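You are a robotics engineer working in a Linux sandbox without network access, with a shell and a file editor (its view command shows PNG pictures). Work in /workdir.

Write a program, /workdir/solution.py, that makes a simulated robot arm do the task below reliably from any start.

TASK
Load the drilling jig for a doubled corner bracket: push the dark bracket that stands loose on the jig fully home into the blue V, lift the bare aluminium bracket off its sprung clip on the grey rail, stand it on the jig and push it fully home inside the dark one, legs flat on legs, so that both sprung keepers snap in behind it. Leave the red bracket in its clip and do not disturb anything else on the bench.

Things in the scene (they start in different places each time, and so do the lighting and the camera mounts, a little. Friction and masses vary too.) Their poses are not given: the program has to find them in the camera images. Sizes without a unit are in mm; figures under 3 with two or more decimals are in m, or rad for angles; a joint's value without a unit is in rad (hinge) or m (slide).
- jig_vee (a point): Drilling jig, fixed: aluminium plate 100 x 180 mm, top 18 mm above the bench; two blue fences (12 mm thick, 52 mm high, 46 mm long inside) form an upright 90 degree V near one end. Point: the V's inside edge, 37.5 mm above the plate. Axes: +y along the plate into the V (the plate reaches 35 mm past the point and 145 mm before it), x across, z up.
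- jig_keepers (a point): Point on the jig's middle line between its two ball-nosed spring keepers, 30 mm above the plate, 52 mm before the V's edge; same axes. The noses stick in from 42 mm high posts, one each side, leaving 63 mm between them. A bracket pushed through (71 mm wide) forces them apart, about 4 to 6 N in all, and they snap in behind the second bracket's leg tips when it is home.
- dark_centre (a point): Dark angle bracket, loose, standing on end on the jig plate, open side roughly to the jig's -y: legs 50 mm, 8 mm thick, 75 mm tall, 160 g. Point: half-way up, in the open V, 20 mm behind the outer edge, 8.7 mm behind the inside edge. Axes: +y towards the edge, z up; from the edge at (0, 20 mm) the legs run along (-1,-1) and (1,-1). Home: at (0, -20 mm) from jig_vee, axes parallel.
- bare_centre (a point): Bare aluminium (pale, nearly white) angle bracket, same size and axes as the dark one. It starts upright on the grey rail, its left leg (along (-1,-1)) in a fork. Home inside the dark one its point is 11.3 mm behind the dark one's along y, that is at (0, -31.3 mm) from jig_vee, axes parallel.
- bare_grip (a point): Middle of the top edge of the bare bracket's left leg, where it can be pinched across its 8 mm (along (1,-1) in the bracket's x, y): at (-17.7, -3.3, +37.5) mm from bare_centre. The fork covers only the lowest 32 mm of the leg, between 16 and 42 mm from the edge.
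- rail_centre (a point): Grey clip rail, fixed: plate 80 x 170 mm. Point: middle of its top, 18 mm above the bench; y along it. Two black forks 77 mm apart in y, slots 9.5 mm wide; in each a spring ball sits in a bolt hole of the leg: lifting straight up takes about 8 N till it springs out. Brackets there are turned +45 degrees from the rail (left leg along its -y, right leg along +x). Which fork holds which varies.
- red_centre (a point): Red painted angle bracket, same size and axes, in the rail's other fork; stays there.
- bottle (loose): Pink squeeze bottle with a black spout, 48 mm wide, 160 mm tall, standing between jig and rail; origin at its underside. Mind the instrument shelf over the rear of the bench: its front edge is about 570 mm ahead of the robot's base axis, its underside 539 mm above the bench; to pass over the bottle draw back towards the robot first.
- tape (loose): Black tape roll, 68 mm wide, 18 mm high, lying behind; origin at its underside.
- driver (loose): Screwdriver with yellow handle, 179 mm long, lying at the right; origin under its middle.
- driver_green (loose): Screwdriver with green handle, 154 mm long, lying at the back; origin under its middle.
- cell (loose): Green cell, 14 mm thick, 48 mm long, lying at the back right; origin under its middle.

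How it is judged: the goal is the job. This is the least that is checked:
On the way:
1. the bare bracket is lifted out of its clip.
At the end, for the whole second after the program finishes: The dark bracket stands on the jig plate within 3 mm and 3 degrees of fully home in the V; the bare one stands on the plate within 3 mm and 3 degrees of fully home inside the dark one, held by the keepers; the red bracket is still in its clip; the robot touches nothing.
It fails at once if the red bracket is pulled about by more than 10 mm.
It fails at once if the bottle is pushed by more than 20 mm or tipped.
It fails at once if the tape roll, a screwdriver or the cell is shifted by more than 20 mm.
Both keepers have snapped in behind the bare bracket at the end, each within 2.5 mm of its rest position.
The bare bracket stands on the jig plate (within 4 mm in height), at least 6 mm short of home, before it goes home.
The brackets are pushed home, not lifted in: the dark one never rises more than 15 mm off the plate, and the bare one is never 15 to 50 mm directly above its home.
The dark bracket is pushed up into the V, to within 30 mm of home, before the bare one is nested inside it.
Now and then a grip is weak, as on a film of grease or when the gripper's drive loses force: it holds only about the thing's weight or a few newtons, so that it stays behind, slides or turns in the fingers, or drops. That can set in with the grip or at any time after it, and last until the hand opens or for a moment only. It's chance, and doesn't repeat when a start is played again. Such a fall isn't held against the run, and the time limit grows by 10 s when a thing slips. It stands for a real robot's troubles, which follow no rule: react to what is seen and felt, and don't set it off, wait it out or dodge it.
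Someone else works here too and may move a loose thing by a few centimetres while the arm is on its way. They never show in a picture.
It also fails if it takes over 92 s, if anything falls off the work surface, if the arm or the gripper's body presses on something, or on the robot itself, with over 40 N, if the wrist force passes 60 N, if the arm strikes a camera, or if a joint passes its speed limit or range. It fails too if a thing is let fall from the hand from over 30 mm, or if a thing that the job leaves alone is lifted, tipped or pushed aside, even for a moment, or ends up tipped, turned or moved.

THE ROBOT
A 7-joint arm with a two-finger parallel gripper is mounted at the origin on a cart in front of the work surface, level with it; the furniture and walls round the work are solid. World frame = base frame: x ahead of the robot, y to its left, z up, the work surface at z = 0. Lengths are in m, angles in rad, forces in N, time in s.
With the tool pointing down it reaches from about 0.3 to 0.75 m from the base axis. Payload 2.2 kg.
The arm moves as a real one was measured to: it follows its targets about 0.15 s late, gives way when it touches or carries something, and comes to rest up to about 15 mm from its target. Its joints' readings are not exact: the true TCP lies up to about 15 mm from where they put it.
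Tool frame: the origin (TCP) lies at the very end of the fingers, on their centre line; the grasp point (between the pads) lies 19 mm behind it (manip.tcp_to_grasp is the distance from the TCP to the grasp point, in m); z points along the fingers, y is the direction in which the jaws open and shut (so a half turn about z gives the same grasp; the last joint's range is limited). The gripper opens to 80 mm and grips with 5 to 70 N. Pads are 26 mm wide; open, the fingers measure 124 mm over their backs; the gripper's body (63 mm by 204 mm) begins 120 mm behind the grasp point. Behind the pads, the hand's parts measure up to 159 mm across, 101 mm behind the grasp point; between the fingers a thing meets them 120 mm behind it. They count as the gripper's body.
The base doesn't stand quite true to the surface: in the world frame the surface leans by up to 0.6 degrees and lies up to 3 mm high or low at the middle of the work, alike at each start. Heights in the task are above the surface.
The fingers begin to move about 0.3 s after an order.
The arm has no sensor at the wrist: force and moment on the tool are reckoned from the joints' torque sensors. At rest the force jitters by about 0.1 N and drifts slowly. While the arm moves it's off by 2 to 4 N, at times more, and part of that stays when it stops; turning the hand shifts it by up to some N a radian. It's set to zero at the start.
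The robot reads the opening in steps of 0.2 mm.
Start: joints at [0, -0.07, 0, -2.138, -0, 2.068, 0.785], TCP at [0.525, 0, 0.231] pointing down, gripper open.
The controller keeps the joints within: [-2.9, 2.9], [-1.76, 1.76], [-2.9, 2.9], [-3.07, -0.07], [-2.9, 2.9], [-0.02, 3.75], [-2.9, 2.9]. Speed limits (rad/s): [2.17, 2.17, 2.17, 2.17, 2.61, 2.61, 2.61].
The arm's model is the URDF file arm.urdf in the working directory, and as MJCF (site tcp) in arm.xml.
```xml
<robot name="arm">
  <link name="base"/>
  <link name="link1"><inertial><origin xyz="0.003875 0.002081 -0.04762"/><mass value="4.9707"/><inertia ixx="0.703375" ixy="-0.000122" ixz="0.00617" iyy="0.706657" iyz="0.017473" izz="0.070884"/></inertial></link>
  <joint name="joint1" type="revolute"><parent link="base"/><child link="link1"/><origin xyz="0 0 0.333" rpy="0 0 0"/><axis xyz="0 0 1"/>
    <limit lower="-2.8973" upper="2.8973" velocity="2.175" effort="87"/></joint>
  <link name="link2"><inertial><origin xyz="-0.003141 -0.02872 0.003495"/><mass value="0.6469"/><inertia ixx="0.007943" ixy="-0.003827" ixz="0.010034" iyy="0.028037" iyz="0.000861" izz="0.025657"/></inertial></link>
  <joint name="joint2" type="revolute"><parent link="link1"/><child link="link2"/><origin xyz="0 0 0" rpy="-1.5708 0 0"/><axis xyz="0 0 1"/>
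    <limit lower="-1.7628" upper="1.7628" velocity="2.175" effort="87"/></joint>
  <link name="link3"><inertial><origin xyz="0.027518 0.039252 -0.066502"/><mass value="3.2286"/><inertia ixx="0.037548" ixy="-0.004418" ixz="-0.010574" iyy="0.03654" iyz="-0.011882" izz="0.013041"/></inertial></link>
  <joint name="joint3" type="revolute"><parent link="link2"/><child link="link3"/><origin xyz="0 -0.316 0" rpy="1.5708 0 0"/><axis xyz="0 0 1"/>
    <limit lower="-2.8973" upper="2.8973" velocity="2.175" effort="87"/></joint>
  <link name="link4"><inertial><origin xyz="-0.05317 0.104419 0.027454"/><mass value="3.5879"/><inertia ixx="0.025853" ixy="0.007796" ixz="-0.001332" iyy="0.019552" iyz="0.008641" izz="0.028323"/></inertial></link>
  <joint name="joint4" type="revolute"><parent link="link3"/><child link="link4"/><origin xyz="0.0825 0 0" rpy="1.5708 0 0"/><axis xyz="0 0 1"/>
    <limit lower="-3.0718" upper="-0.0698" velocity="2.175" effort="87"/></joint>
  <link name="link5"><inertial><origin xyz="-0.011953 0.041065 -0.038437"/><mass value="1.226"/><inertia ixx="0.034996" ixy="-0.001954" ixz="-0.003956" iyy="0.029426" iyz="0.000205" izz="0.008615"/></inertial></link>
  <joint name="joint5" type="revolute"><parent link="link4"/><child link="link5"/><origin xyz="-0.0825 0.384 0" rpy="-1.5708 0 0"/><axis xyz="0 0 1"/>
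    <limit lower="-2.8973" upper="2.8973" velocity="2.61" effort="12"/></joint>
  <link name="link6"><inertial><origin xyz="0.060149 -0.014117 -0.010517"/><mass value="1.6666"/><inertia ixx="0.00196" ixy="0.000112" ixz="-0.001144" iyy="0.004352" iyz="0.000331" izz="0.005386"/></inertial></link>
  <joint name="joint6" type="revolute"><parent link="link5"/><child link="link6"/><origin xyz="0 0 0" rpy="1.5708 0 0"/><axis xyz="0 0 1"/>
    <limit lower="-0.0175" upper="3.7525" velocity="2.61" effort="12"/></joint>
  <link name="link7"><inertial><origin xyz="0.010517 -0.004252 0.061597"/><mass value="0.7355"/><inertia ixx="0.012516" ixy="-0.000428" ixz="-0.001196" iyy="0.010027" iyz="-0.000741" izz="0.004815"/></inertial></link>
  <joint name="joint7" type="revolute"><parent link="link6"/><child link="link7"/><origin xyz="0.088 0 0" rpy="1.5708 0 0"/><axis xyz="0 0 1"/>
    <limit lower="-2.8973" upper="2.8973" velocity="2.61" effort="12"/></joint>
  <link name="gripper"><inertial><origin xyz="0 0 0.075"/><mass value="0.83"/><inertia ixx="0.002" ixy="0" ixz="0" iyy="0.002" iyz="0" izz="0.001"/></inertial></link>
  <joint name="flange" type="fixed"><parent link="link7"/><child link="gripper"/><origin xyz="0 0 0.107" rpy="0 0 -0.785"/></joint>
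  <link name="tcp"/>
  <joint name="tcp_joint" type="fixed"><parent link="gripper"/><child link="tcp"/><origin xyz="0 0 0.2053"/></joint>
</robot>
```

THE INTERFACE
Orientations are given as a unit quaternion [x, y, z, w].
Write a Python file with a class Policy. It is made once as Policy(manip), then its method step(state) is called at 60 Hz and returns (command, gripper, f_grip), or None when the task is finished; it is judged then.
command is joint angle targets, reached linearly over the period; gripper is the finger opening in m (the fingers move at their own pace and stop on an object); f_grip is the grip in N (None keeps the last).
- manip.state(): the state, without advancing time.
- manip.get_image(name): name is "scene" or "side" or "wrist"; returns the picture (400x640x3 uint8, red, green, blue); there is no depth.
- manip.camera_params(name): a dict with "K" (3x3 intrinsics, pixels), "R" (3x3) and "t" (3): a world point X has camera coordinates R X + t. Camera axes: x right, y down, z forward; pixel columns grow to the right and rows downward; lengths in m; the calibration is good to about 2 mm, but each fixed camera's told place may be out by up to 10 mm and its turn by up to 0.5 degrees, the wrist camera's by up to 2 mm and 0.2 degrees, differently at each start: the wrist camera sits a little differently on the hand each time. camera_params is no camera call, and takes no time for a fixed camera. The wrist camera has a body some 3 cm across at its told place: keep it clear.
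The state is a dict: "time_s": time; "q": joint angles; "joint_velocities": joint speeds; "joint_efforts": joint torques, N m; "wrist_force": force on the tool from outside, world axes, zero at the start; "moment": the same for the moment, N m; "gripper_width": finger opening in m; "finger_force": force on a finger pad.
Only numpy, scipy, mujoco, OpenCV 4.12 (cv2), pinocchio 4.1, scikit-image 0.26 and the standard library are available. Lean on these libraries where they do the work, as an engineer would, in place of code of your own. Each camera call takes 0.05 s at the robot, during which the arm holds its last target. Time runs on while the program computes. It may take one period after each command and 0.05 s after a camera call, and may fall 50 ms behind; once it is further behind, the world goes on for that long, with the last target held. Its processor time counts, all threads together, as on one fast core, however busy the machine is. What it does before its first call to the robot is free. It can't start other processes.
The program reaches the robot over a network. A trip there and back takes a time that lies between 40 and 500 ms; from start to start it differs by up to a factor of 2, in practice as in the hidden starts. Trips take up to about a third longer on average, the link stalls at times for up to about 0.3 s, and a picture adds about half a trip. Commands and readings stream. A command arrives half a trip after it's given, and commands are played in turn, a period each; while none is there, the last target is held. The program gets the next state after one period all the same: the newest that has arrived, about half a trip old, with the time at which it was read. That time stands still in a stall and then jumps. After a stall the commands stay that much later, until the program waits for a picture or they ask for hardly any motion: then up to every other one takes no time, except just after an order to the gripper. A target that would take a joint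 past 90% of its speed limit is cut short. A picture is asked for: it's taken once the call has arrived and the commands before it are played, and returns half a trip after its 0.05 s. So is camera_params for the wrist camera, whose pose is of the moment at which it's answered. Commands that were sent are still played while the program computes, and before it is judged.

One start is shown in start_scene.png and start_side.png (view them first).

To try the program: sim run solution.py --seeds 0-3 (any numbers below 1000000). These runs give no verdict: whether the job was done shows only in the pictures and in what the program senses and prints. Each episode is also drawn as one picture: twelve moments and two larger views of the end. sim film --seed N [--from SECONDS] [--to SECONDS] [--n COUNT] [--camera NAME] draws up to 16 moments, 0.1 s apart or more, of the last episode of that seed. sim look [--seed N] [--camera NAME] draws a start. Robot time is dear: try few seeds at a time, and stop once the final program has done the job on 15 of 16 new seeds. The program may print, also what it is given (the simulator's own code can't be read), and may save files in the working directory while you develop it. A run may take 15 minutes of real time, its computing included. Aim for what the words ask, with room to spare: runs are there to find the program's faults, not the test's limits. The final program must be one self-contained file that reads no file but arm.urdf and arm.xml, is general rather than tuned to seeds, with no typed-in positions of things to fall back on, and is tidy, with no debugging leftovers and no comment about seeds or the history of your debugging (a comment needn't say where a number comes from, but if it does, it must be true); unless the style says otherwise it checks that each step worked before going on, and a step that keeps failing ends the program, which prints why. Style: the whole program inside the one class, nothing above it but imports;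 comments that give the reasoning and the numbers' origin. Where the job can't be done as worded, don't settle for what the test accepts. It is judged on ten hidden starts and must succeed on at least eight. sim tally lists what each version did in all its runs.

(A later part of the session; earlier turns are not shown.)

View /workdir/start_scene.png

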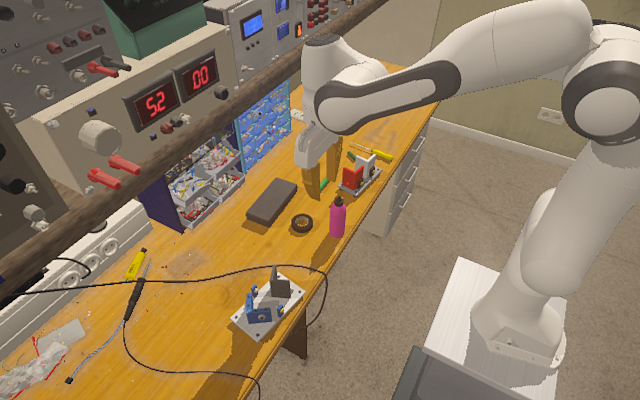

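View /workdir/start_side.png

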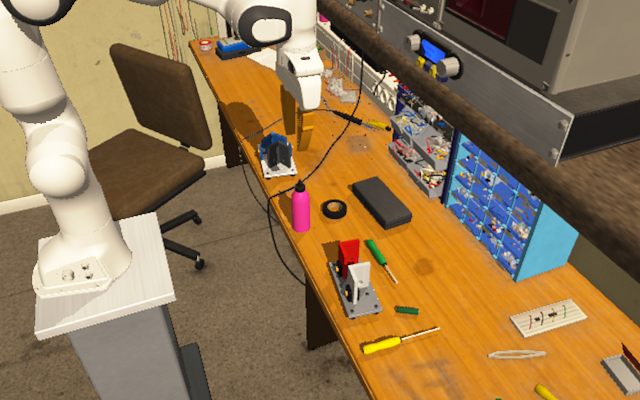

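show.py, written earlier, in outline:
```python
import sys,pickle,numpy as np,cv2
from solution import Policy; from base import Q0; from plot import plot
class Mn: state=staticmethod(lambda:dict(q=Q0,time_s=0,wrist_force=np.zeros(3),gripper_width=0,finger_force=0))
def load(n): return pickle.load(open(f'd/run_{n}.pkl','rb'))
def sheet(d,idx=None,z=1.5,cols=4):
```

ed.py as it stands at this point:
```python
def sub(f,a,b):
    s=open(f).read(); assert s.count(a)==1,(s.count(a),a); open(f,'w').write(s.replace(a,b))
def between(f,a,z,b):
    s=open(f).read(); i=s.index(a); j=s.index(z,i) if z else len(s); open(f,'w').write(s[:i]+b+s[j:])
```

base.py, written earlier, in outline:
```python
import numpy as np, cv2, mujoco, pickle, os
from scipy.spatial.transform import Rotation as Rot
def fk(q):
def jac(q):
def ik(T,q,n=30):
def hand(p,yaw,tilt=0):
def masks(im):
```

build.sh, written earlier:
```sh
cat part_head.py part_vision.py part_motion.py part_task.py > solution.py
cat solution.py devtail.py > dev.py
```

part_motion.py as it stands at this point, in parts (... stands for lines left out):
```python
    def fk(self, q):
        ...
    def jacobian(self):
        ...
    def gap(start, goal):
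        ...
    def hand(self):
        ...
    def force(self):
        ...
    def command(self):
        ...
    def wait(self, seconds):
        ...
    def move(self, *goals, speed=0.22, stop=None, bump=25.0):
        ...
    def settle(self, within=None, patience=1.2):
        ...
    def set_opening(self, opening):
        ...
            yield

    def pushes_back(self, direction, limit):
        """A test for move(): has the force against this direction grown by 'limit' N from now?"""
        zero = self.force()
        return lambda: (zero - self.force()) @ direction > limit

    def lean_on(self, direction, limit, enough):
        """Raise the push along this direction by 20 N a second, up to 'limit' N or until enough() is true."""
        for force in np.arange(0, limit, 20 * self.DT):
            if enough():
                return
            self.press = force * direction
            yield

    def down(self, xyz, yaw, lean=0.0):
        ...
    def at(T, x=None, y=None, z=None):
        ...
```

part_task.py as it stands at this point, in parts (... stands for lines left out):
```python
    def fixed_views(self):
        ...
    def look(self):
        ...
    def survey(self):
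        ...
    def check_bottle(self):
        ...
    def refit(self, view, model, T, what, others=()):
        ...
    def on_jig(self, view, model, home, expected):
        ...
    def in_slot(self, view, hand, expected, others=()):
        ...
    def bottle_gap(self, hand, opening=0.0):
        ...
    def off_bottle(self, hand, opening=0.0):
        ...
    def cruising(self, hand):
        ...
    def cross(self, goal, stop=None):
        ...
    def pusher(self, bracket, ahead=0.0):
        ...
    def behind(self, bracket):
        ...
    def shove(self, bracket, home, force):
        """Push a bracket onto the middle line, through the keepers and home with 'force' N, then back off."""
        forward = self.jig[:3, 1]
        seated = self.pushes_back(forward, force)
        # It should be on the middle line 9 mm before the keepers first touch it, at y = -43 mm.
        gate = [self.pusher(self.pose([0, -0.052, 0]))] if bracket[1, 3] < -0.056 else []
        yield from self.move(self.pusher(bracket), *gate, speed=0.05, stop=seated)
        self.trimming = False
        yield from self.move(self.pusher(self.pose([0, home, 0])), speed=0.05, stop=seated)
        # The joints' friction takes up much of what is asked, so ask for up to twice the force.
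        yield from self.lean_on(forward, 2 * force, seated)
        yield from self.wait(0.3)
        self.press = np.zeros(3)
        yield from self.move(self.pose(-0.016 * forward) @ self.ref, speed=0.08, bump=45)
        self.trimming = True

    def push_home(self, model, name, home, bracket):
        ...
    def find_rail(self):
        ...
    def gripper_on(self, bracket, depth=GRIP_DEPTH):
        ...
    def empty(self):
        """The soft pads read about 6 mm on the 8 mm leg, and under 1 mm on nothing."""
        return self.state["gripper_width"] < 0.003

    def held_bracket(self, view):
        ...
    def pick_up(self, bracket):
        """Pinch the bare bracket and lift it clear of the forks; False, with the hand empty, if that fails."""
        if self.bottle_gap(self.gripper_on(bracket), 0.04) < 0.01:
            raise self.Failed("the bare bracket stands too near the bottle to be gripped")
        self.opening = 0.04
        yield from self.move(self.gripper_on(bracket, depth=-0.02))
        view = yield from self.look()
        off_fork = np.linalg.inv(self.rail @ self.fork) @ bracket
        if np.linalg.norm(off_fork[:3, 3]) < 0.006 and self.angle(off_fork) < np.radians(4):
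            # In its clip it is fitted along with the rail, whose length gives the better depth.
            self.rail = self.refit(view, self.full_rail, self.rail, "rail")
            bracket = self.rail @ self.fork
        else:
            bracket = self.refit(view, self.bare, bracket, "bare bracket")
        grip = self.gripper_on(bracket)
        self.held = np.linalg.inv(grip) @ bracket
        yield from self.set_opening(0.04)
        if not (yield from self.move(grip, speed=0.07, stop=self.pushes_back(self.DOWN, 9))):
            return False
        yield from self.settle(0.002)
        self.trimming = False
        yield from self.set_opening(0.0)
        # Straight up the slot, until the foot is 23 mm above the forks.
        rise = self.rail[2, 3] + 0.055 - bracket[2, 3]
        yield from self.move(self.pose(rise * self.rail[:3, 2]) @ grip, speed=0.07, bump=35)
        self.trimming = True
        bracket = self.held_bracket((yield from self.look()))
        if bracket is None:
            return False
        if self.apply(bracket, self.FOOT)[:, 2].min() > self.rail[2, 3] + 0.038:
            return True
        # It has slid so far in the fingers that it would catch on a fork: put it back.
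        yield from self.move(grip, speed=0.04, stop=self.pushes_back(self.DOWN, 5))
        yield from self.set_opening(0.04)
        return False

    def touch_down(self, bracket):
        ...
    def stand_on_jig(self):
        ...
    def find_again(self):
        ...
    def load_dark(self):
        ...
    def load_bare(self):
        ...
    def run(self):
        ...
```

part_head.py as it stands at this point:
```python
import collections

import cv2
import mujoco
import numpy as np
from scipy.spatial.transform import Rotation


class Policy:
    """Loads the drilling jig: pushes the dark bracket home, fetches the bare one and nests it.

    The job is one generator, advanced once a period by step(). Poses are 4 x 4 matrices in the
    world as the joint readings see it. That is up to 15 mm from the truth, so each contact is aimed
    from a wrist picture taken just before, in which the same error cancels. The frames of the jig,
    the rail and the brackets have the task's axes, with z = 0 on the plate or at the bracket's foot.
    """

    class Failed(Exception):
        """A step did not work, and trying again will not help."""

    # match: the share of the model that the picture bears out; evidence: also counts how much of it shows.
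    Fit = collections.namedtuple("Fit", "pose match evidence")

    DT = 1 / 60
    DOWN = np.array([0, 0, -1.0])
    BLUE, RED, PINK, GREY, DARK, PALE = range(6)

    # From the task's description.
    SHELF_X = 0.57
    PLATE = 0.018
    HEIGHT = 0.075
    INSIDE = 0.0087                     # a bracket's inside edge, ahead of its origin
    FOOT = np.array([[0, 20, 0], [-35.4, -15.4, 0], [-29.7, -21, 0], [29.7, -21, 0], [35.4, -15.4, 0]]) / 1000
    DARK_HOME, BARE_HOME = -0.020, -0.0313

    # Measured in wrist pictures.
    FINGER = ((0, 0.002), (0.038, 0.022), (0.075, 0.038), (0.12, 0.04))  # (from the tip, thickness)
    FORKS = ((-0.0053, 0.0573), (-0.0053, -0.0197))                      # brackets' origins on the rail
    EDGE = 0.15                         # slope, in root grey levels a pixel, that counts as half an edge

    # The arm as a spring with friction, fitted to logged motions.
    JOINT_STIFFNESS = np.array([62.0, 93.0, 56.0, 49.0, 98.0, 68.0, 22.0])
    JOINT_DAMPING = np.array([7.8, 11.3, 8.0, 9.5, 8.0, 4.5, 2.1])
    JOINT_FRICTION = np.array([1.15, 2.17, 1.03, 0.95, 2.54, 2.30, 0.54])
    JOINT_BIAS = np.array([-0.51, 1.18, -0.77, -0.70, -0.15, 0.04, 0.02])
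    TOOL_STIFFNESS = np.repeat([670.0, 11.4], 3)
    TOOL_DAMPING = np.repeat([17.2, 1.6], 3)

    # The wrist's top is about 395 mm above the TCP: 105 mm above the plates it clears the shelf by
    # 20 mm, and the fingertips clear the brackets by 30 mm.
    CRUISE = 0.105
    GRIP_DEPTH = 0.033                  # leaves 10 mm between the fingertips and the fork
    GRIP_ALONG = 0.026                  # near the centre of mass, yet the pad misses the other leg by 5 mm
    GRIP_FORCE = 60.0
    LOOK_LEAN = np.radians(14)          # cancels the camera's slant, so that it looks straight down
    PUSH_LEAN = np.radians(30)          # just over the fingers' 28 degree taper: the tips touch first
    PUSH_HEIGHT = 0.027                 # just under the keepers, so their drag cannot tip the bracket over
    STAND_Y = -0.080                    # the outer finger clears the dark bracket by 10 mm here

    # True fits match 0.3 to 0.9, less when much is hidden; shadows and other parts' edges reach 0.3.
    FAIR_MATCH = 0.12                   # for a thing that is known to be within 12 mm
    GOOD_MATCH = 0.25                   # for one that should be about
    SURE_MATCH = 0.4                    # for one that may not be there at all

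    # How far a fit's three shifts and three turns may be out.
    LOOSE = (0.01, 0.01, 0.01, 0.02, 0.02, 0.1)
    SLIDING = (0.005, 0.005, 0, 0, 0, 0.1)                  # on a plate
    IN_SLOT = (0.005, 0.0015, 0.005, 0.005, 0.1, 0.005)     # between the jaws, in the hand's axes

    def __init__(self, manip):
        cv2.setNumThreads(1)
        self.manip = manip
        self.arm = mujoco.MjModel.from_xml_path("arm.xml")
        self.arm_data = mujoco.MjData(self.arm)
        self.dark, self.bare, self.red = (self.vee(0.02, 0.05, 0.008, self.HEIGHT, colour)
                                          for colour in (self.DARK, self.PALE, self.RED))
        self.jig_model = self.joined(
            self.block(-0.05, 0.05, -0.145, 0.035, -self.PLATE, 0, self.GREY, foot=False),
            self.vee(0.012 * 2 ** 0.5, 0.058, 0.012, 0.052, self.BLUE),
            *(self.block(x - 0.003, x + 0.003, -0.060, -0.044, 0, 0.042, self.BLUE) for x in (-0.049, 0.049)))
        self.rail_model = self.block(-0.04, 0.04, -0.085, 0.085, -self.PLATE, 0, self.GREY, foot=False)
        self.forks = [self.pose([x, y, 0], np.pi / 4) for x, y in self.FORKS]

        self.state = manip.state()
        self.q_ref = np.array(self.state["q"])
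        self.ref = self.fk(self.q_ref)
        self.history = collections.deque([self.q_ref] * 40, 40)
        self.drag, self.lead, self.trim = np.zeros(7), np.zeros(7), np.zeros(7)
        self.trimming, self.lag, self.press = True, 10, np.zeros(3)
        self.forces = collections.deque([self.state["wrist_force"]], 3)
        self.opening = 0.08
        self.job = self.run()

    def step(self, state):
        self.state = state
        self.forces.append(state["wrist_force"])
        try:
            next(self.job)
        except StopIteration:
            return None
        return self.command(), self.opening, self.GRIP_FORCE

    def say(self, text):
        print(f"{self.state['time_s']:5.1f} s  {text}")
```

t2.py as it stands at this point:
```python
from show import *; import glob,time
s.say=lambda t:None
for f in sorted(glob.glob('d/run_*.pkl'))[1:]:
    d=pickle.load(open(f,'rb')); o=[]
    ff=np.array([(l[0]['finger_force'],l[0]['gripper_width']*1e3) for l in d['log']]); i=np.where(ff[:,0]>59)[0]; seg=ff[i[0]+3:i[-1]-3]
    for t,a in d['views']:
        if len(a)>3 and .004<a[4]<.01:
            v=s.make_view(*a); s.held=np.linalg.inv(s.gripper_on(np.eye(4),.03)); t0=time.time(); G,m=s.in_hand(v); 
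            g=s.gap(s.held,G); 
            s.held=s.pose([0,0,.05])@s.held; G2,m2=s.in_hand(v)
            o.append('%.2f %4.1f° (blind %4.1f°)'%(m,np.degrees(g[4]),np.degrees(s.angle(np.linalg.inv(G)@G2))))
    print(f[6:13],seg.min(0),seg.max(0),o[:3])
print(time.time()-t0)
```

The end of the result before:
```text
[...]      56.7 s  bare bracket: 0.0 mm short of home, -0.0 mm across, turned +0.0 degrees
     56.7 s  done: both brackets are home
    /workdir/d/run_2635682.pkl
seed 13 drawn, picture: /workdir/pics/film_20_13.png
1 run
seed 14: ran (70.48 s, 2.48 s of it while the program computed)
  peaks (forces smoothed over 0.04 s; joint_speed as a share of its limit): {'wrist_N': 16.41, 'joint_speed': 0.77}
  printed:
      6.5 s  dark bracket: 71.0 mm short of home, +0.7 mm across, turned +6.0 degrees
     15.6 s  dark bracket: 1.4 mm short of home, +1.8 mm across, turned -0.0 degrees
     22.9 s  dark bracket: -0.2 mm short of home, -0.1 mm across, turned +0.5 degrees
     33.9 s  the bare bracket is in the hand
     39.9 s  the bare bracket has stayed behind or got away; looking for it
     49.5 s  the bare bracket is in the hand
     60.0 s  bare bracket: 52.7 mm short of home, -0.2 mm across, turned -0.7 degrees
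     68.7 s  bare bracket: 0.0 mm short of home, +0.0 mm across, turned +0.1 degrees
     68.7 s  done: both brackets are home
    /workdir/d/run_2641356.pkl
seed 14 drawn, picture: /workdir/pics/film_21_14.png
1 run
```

```bash
cd /workdir; sim run f_swing20.py --seeds 16; python -c "
from show import *
d=load(2641356); sheet(d,cols=6); curves(d,5,24)"
```

View /workdir/m.png

View /workdir/m1.png

```text
seed 16: ran (53.75 s, 1.85 s of it while the program computed)
  peaks (forces smoothed over 0.04 s; joint_speed as a share of its limit): {'wrist_N': 13.75, 'joint_speed': 0.77}
  printed:
      6.8 s  dark bracket: 83.3 mm short of home, +3.1 mm across, turned -13.8 degrees
     16.6 s  dark bracket: 0.0 mm short of home, -0.3 mm across, turned +0.1 degrees
     30.9 s  the bare bracket is in the hand
     42.9 s  bare bracket: 49.1 mm short of home, +4.9 mm across, turned +0.6 degrees
     52.0 s  bare bracket: 0.1 mm short of home, +0.1 mm across, turned -0.2 degrees
     52.0 s  done: both brackets are home
    /workdir/d/run_2647515.pkl
seed 16 drawn, picture: /workdir/pics/film_22_16.png
1 run
```

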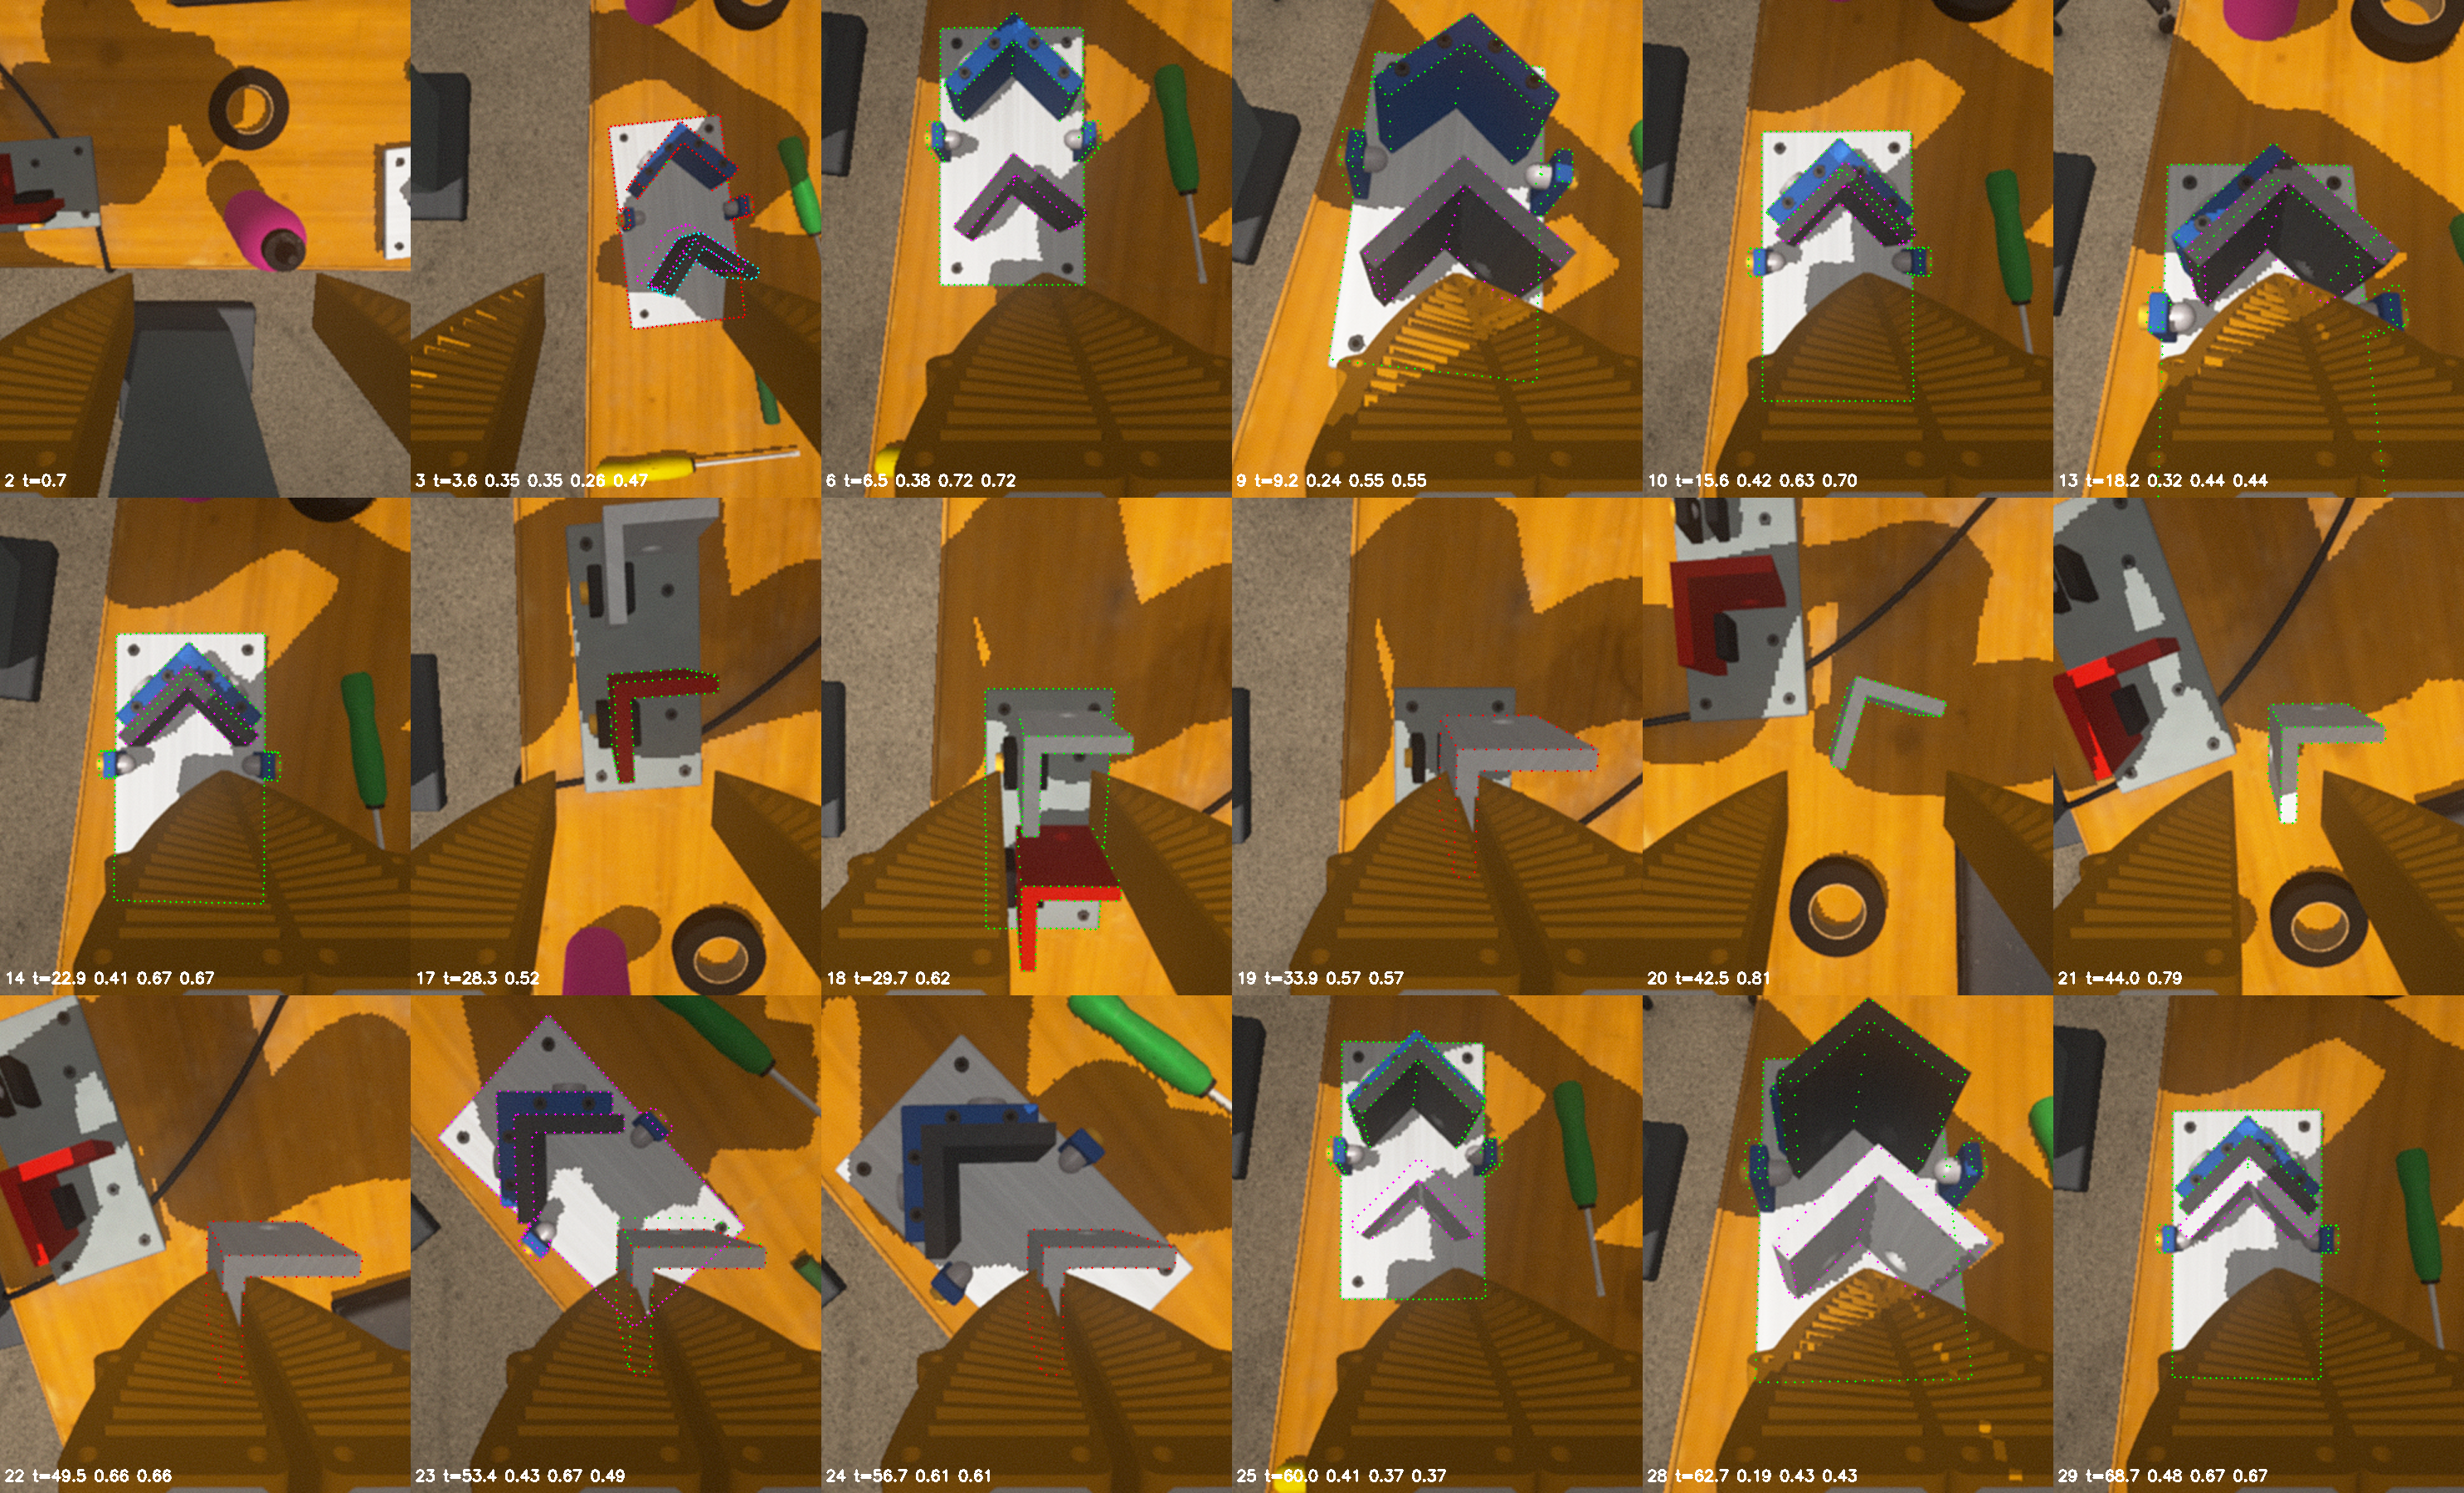

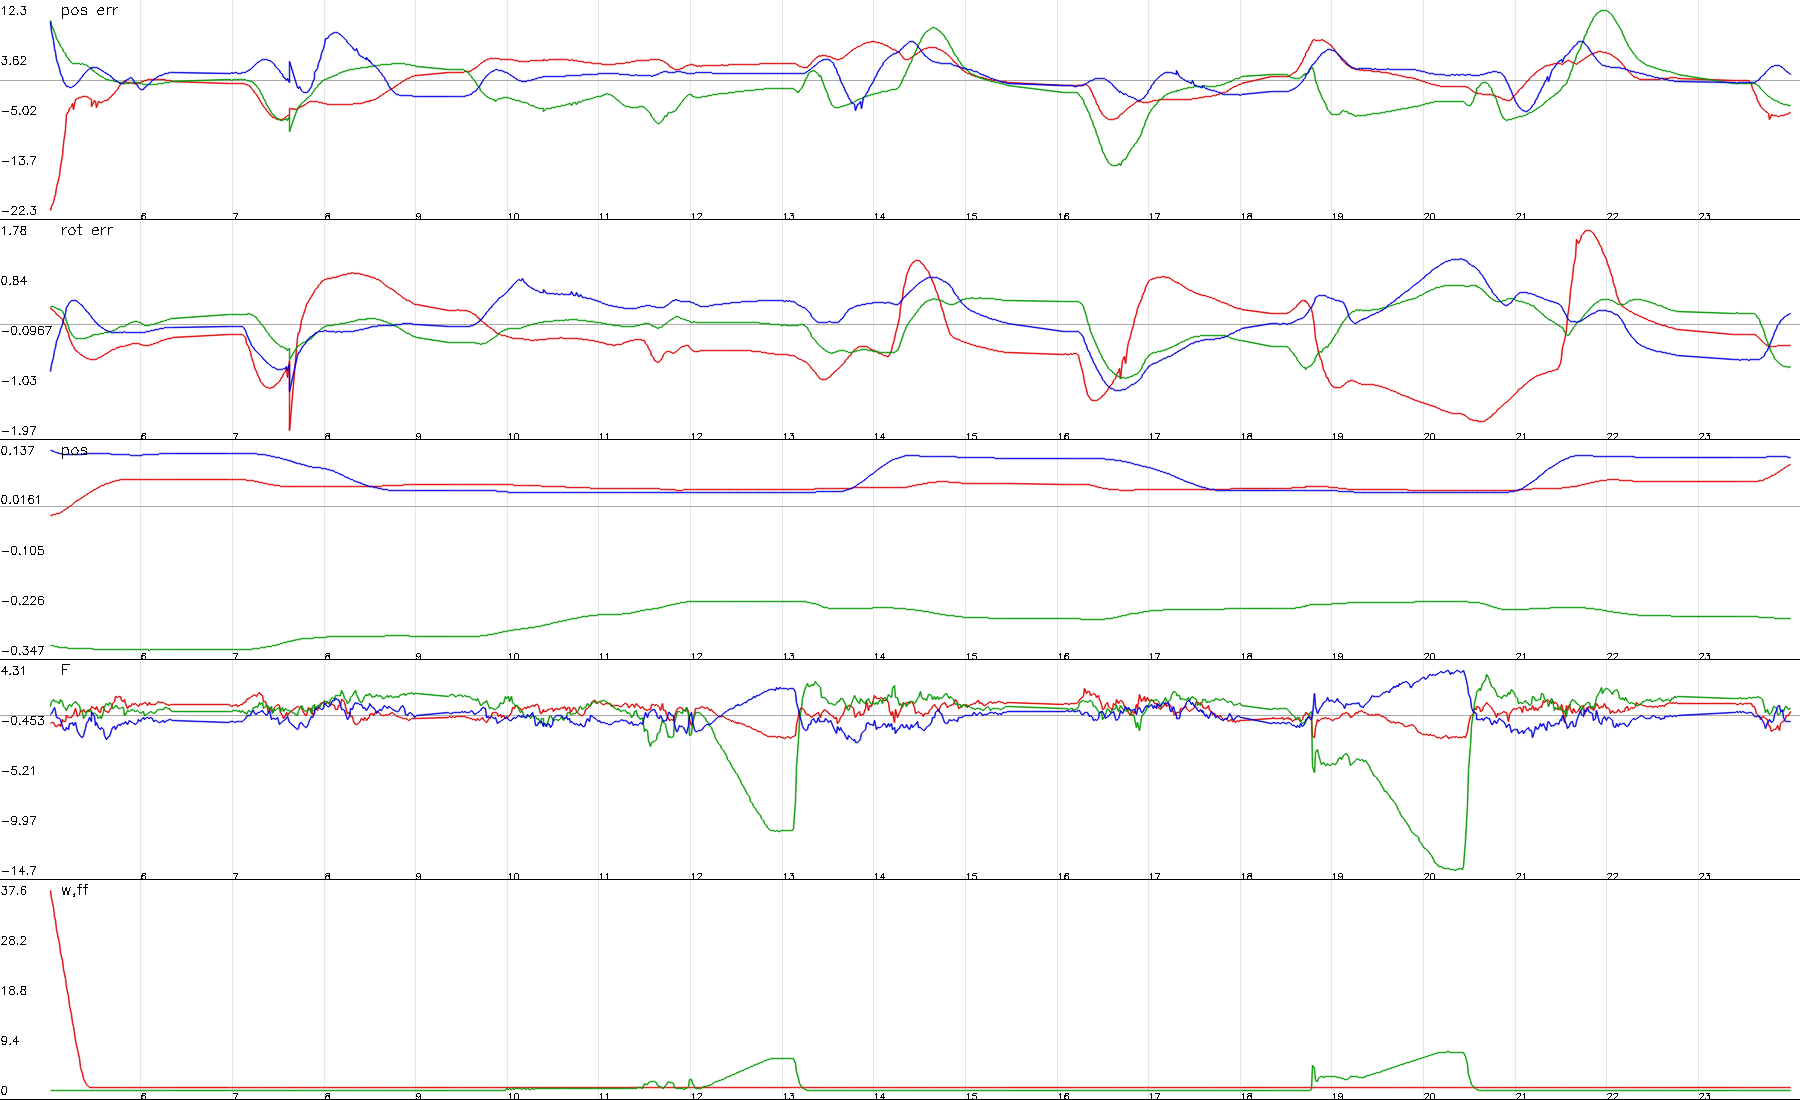

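```bash
cd /workdir; cat > t3.py <<'E'
from show import *; import glob
nom=np.linalg.inv(s.gripper_on(np.eye(4)))
def held(n):
    d=load(n)
    for i,(t,a) in enumerate(d['views']):
        if len(a)>3 and .003<a[4]<.011:
            f=[f for f in d['fits'] if f[0]==i][1]; G=np.linalg.inv(a[3])@f[2]; p=s.apply(G,s.apply(np.linalg.inv(nom),[0,0,-.016]))
            print(n,i,t,'match %.2f swing %.1f'%(f[3],np.degrees(s.gap(nom,G)[4])),(p-[0,0,-.016])*1e3)
if __name__=='__main__':
    held(2641356); held(2647515)
    curves(load(2641356),45,58); d=load(2647515); sheet(d,[i for i,(t,a) in enumerate(d['views']) if len(a)>3 and 28<t<44],cols=4)
E
python t3.py
```

View /workdir/m.png

View /workdir/m1.png

```text
2641356 19 33.8917 match 0.57 swing 0.2 [ 2.7397  0.4384 -1.6266]
2641356 22 49.4917 match 0.66 swing -0.6 [-1.1749  0.0665  0.1338]
2641356 23 53.35 match 0.67 swing -6.1 [-1.1343  0.1875  4.0177]
2641356 24 56.725 match 0.61 swing -6.1 [-1.3356  0.2828  5.0274]
2647515 15 30.8583 match 0.59 swing -19.0 [-1.4324 -0.3592  9.6074]
2647515 16 35.675 match 0.49 swing -20.6 [-1.6494 -0.4039  8.8555]
2647515 17 39.6833 match 0.53 swing -20.7 [-1.645  -0.5998  8.1305]
```

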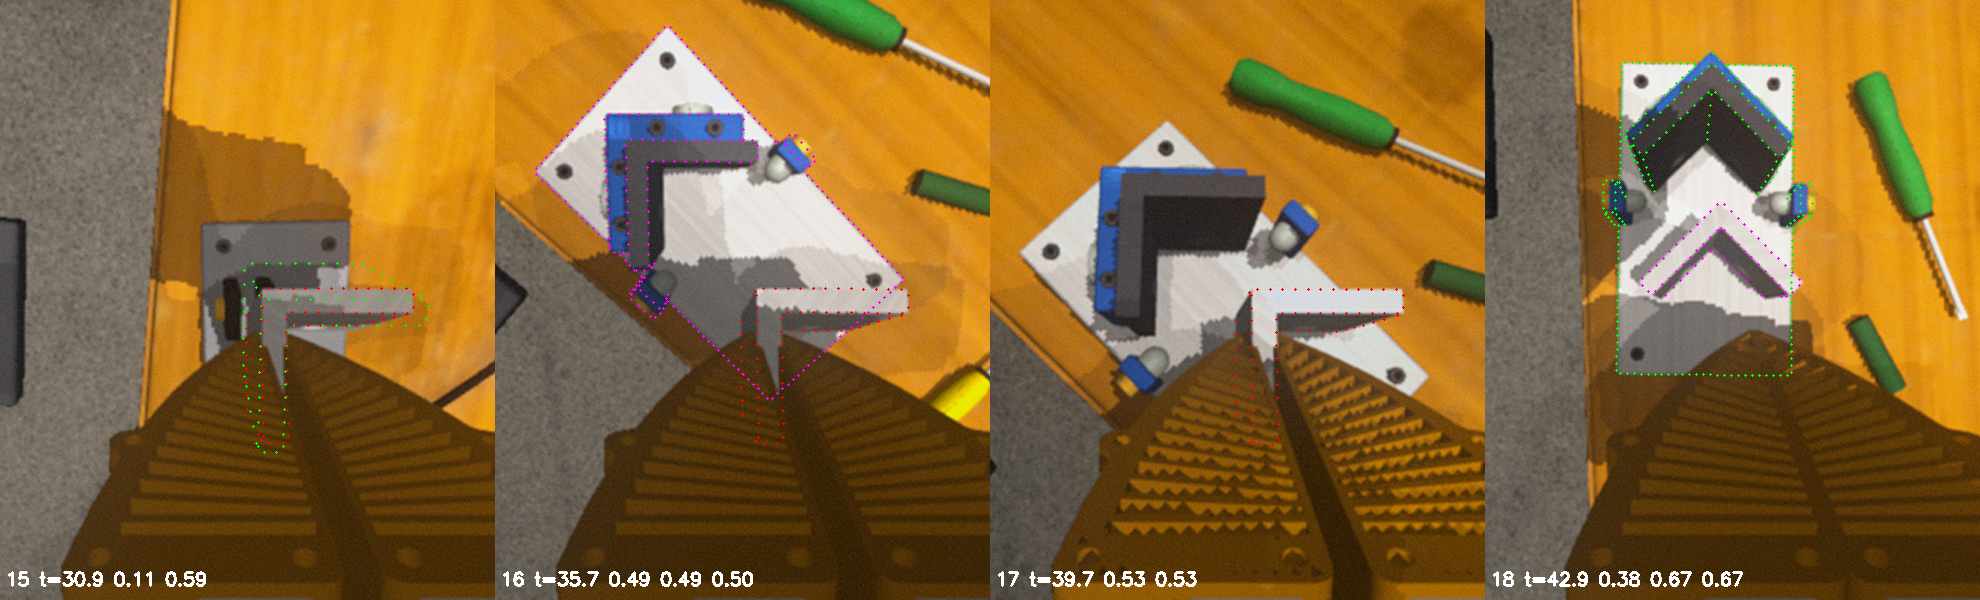

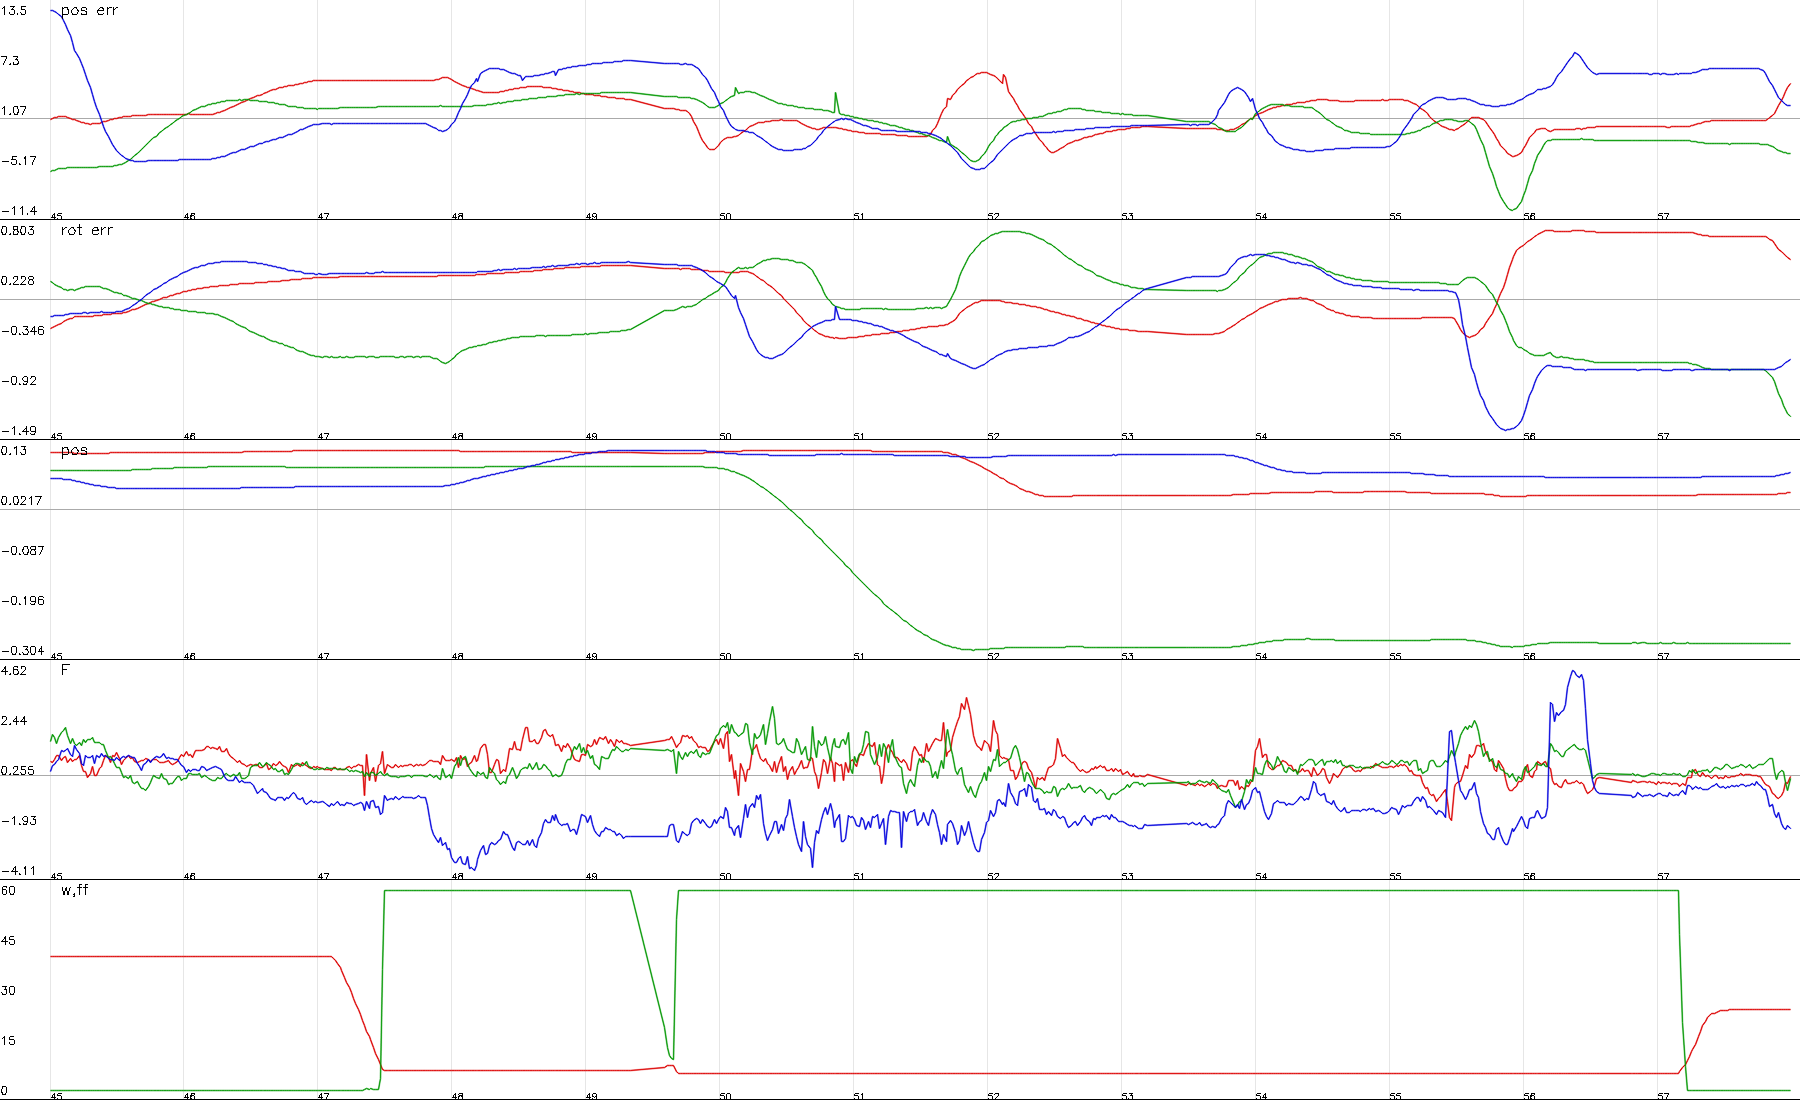

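```bash
cd /workdir; python - <<'E'
from ed import *
between('part_motion.py','    def lean_on','    def down','''    def lean_on(self, forward, sideways, limit, enough):
        """Press forward, 20 N a second harder, up to 'limit' N or until enough() is true; rock; let off."""
        for force in np.arange(0, limit, 20 * self.DT):
            if enough():
                break
            self.press = force * forward
            yield
        # Friction can hold a bracket against one fence, a little off the middle; rocking frees it.
        steady = self.press
        for phase in np.linspace(0, 2 * np.pi, 60):
            self.press = steady + 9 * np.sin(phase) * sideways
            yield
        yield from self.wait(0.15)
        self.press = np.zeros(3)

''')
sub('part_task.py','''        yield from self.lean_on(forward, 2 * force, seated)
        yield from self.wait(0.3)
        self.press = np.zeros(3)
''','''        yield from self.lean_on(forward, self.jig[:3, 0], 2 * force, seated)
''')
sub('part_task.py','''# It should be on the middle line 9 mm before the keepers first touch it, at y = -43 mm.''','''# It should be on the middle line well before its legs meet the keepers, at about y = -43 mm.''')
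sub('part_task.py','''        """The soft pads read about 6 mm on the 8 mm leg, and under 1 mm on nothing."""
        return self.state["gripper_width"] < 0.003''','''        """The soft pads read 6 mm on the 8 mm leg, less if only their tips hold it, and 0.5 mm on nothing."""
        return self.state["gripper_width"] < 0.0015''')
between('part_task.py','        if self.apply(bracket, self.FOOT)[:, 2].min() > self.rail','        yield from self.move(grip, speed=0.04','''        # If it has slid in the fingers, the shelf leaves room for 15 mm more to clear the 32 mm forks.
        lack = self.rail[2, 3] + 0.04 - self.apply(bracket, self.FOOT)[:, 2].min()
        if lack < 0.015:
            if lack > 0:
                yield from self.move(self.pose([0, 0, lack]) @ self.ref)
            return True
        # It hangs so low that it is still in the slot: put it back and grip afresh.
''')
sub('part_head.py','STAND_Y = -0.080                    # the outer finger clears the dark bracket by 10 mm here','STAND_Y = -0.082                    # set down here, the outer finger clears the dark bracket by 10 mm')
E
sh build.sh; cat > t4.py <<'E'
from show import *; import glob
from base import fk
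d=load(2647515); print('swing width',min(l[0]['gripper_width'] for l in d['log'] if l[0]['finger_force']>59))
for f in sorted(glob.glob('d/run_*.pkl'))[3:]:
    d=pickle.load(open(f,'rb')); s.jig=d['jig']; b=d['bottle']; s.bottle_spots=b[:1] if isinstance(b,list) else [b]
    H=[(s.fk(l[0]['q']),l[0]['gripper_width']) for l in d['log'][::4]]; g=min(s.bottle_gap(*h) for h in H)
    top=np.array([s.apply(h,[0,0,-.395])+[.045,0,.045*np.sqrt(max(0,1-h[2,2]**2))] for h,_ in H])[25:]; sh=np.hypot((.57-top[:,0]).clip(0),(.539-(top[:,2]-d['jig'][2,3]+.018)).clip(0)).min()
    print(f[6:13],'bottle %.0f shelf %.0f'%(g*1e3,sh*1e3),'jig z %.0f'%(d['jig'][2,3]*1e3),np.round(b,3).tolist())
log,pics=pickle.load(open('d/p1_1.pkl','rb')); out=[]
for k in (10,11,0):
    n,im,c,st=pics[k]; T=fk(st['q']); im=cv2.resize(im[...,::-1],None,fx=2,fy=2); a=np.linspace(0,6.3,40)
    P=s.apply(T,np.c_[.045*np.cos(a),.045*np.sin(a),a*0-.395]); u=(P@c['R'].T+c['t'])@c['K'].T
    for p in u[:,:2]/u[:,2:]: cv2.circle(im,tuple((p*2).astype(int)),1,(0,0,255),-1)
    out.append(im[:600,400:1050])
cv2.imwrite('m.png',np.hstack(out))
E
python t4.py
```

View /workdir/m.png

```text
swing width 0.005712
2555239 bottle 26 shelf 11 jig z 18 [0.51, -0.045, 0.08]
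2556096 bottle 52 shelf 16 jig z 22 [0.52, -0.04, 0.08]
2556108 bottle 20 shelf 18 jig z 22 [0.51, -0.03, 0.08]
2556143 bottle 26 shelf 12 jig z 20 [0.525, -0.05, 0.08]
2568301 bottle 35 shelf 14 jig z 24 [0.51, -0.055, 0.08]
2568439 bottle 42 shelf 16 jig z 25 [0.505, -0.05, 0.08]
2568633 bottle 42 shelf 13 jig z 18 [0.505, -0.03, 0.08]
2568653 bottle 56 shelf 16 jig z 20 [0.495, -0.04, 0.08]
2571032 bottle 25 shelf 16 jig z 23 [0.515, -0.045, 0.08]
2571209 bottle 38 shelf 13 jig z 19 [0.51, -0.02, 0.08]
2571428 bottle 53 shelf 17 jig z 22 [0.5, -0.045, 0.08]
2571571 bottle 32 shelf 17 jig z 21 [0.52, -0.03, 0.08]
2635682 bottle 30 shelf 15 jig z 21 [[0.53, -0.03, 0.08], [0.53, -0.03, 0.08]]
2641356 bottle 34 shelf 9 jig z 19 [[0.53, -0.05, 0.08], [0.53, -0.05, 0.08]]
2647515 bottle 32 shelf 14 jig z 19 [[0.52, -0.045, 0.08], [0.52, -0.045, 0.08]]
```

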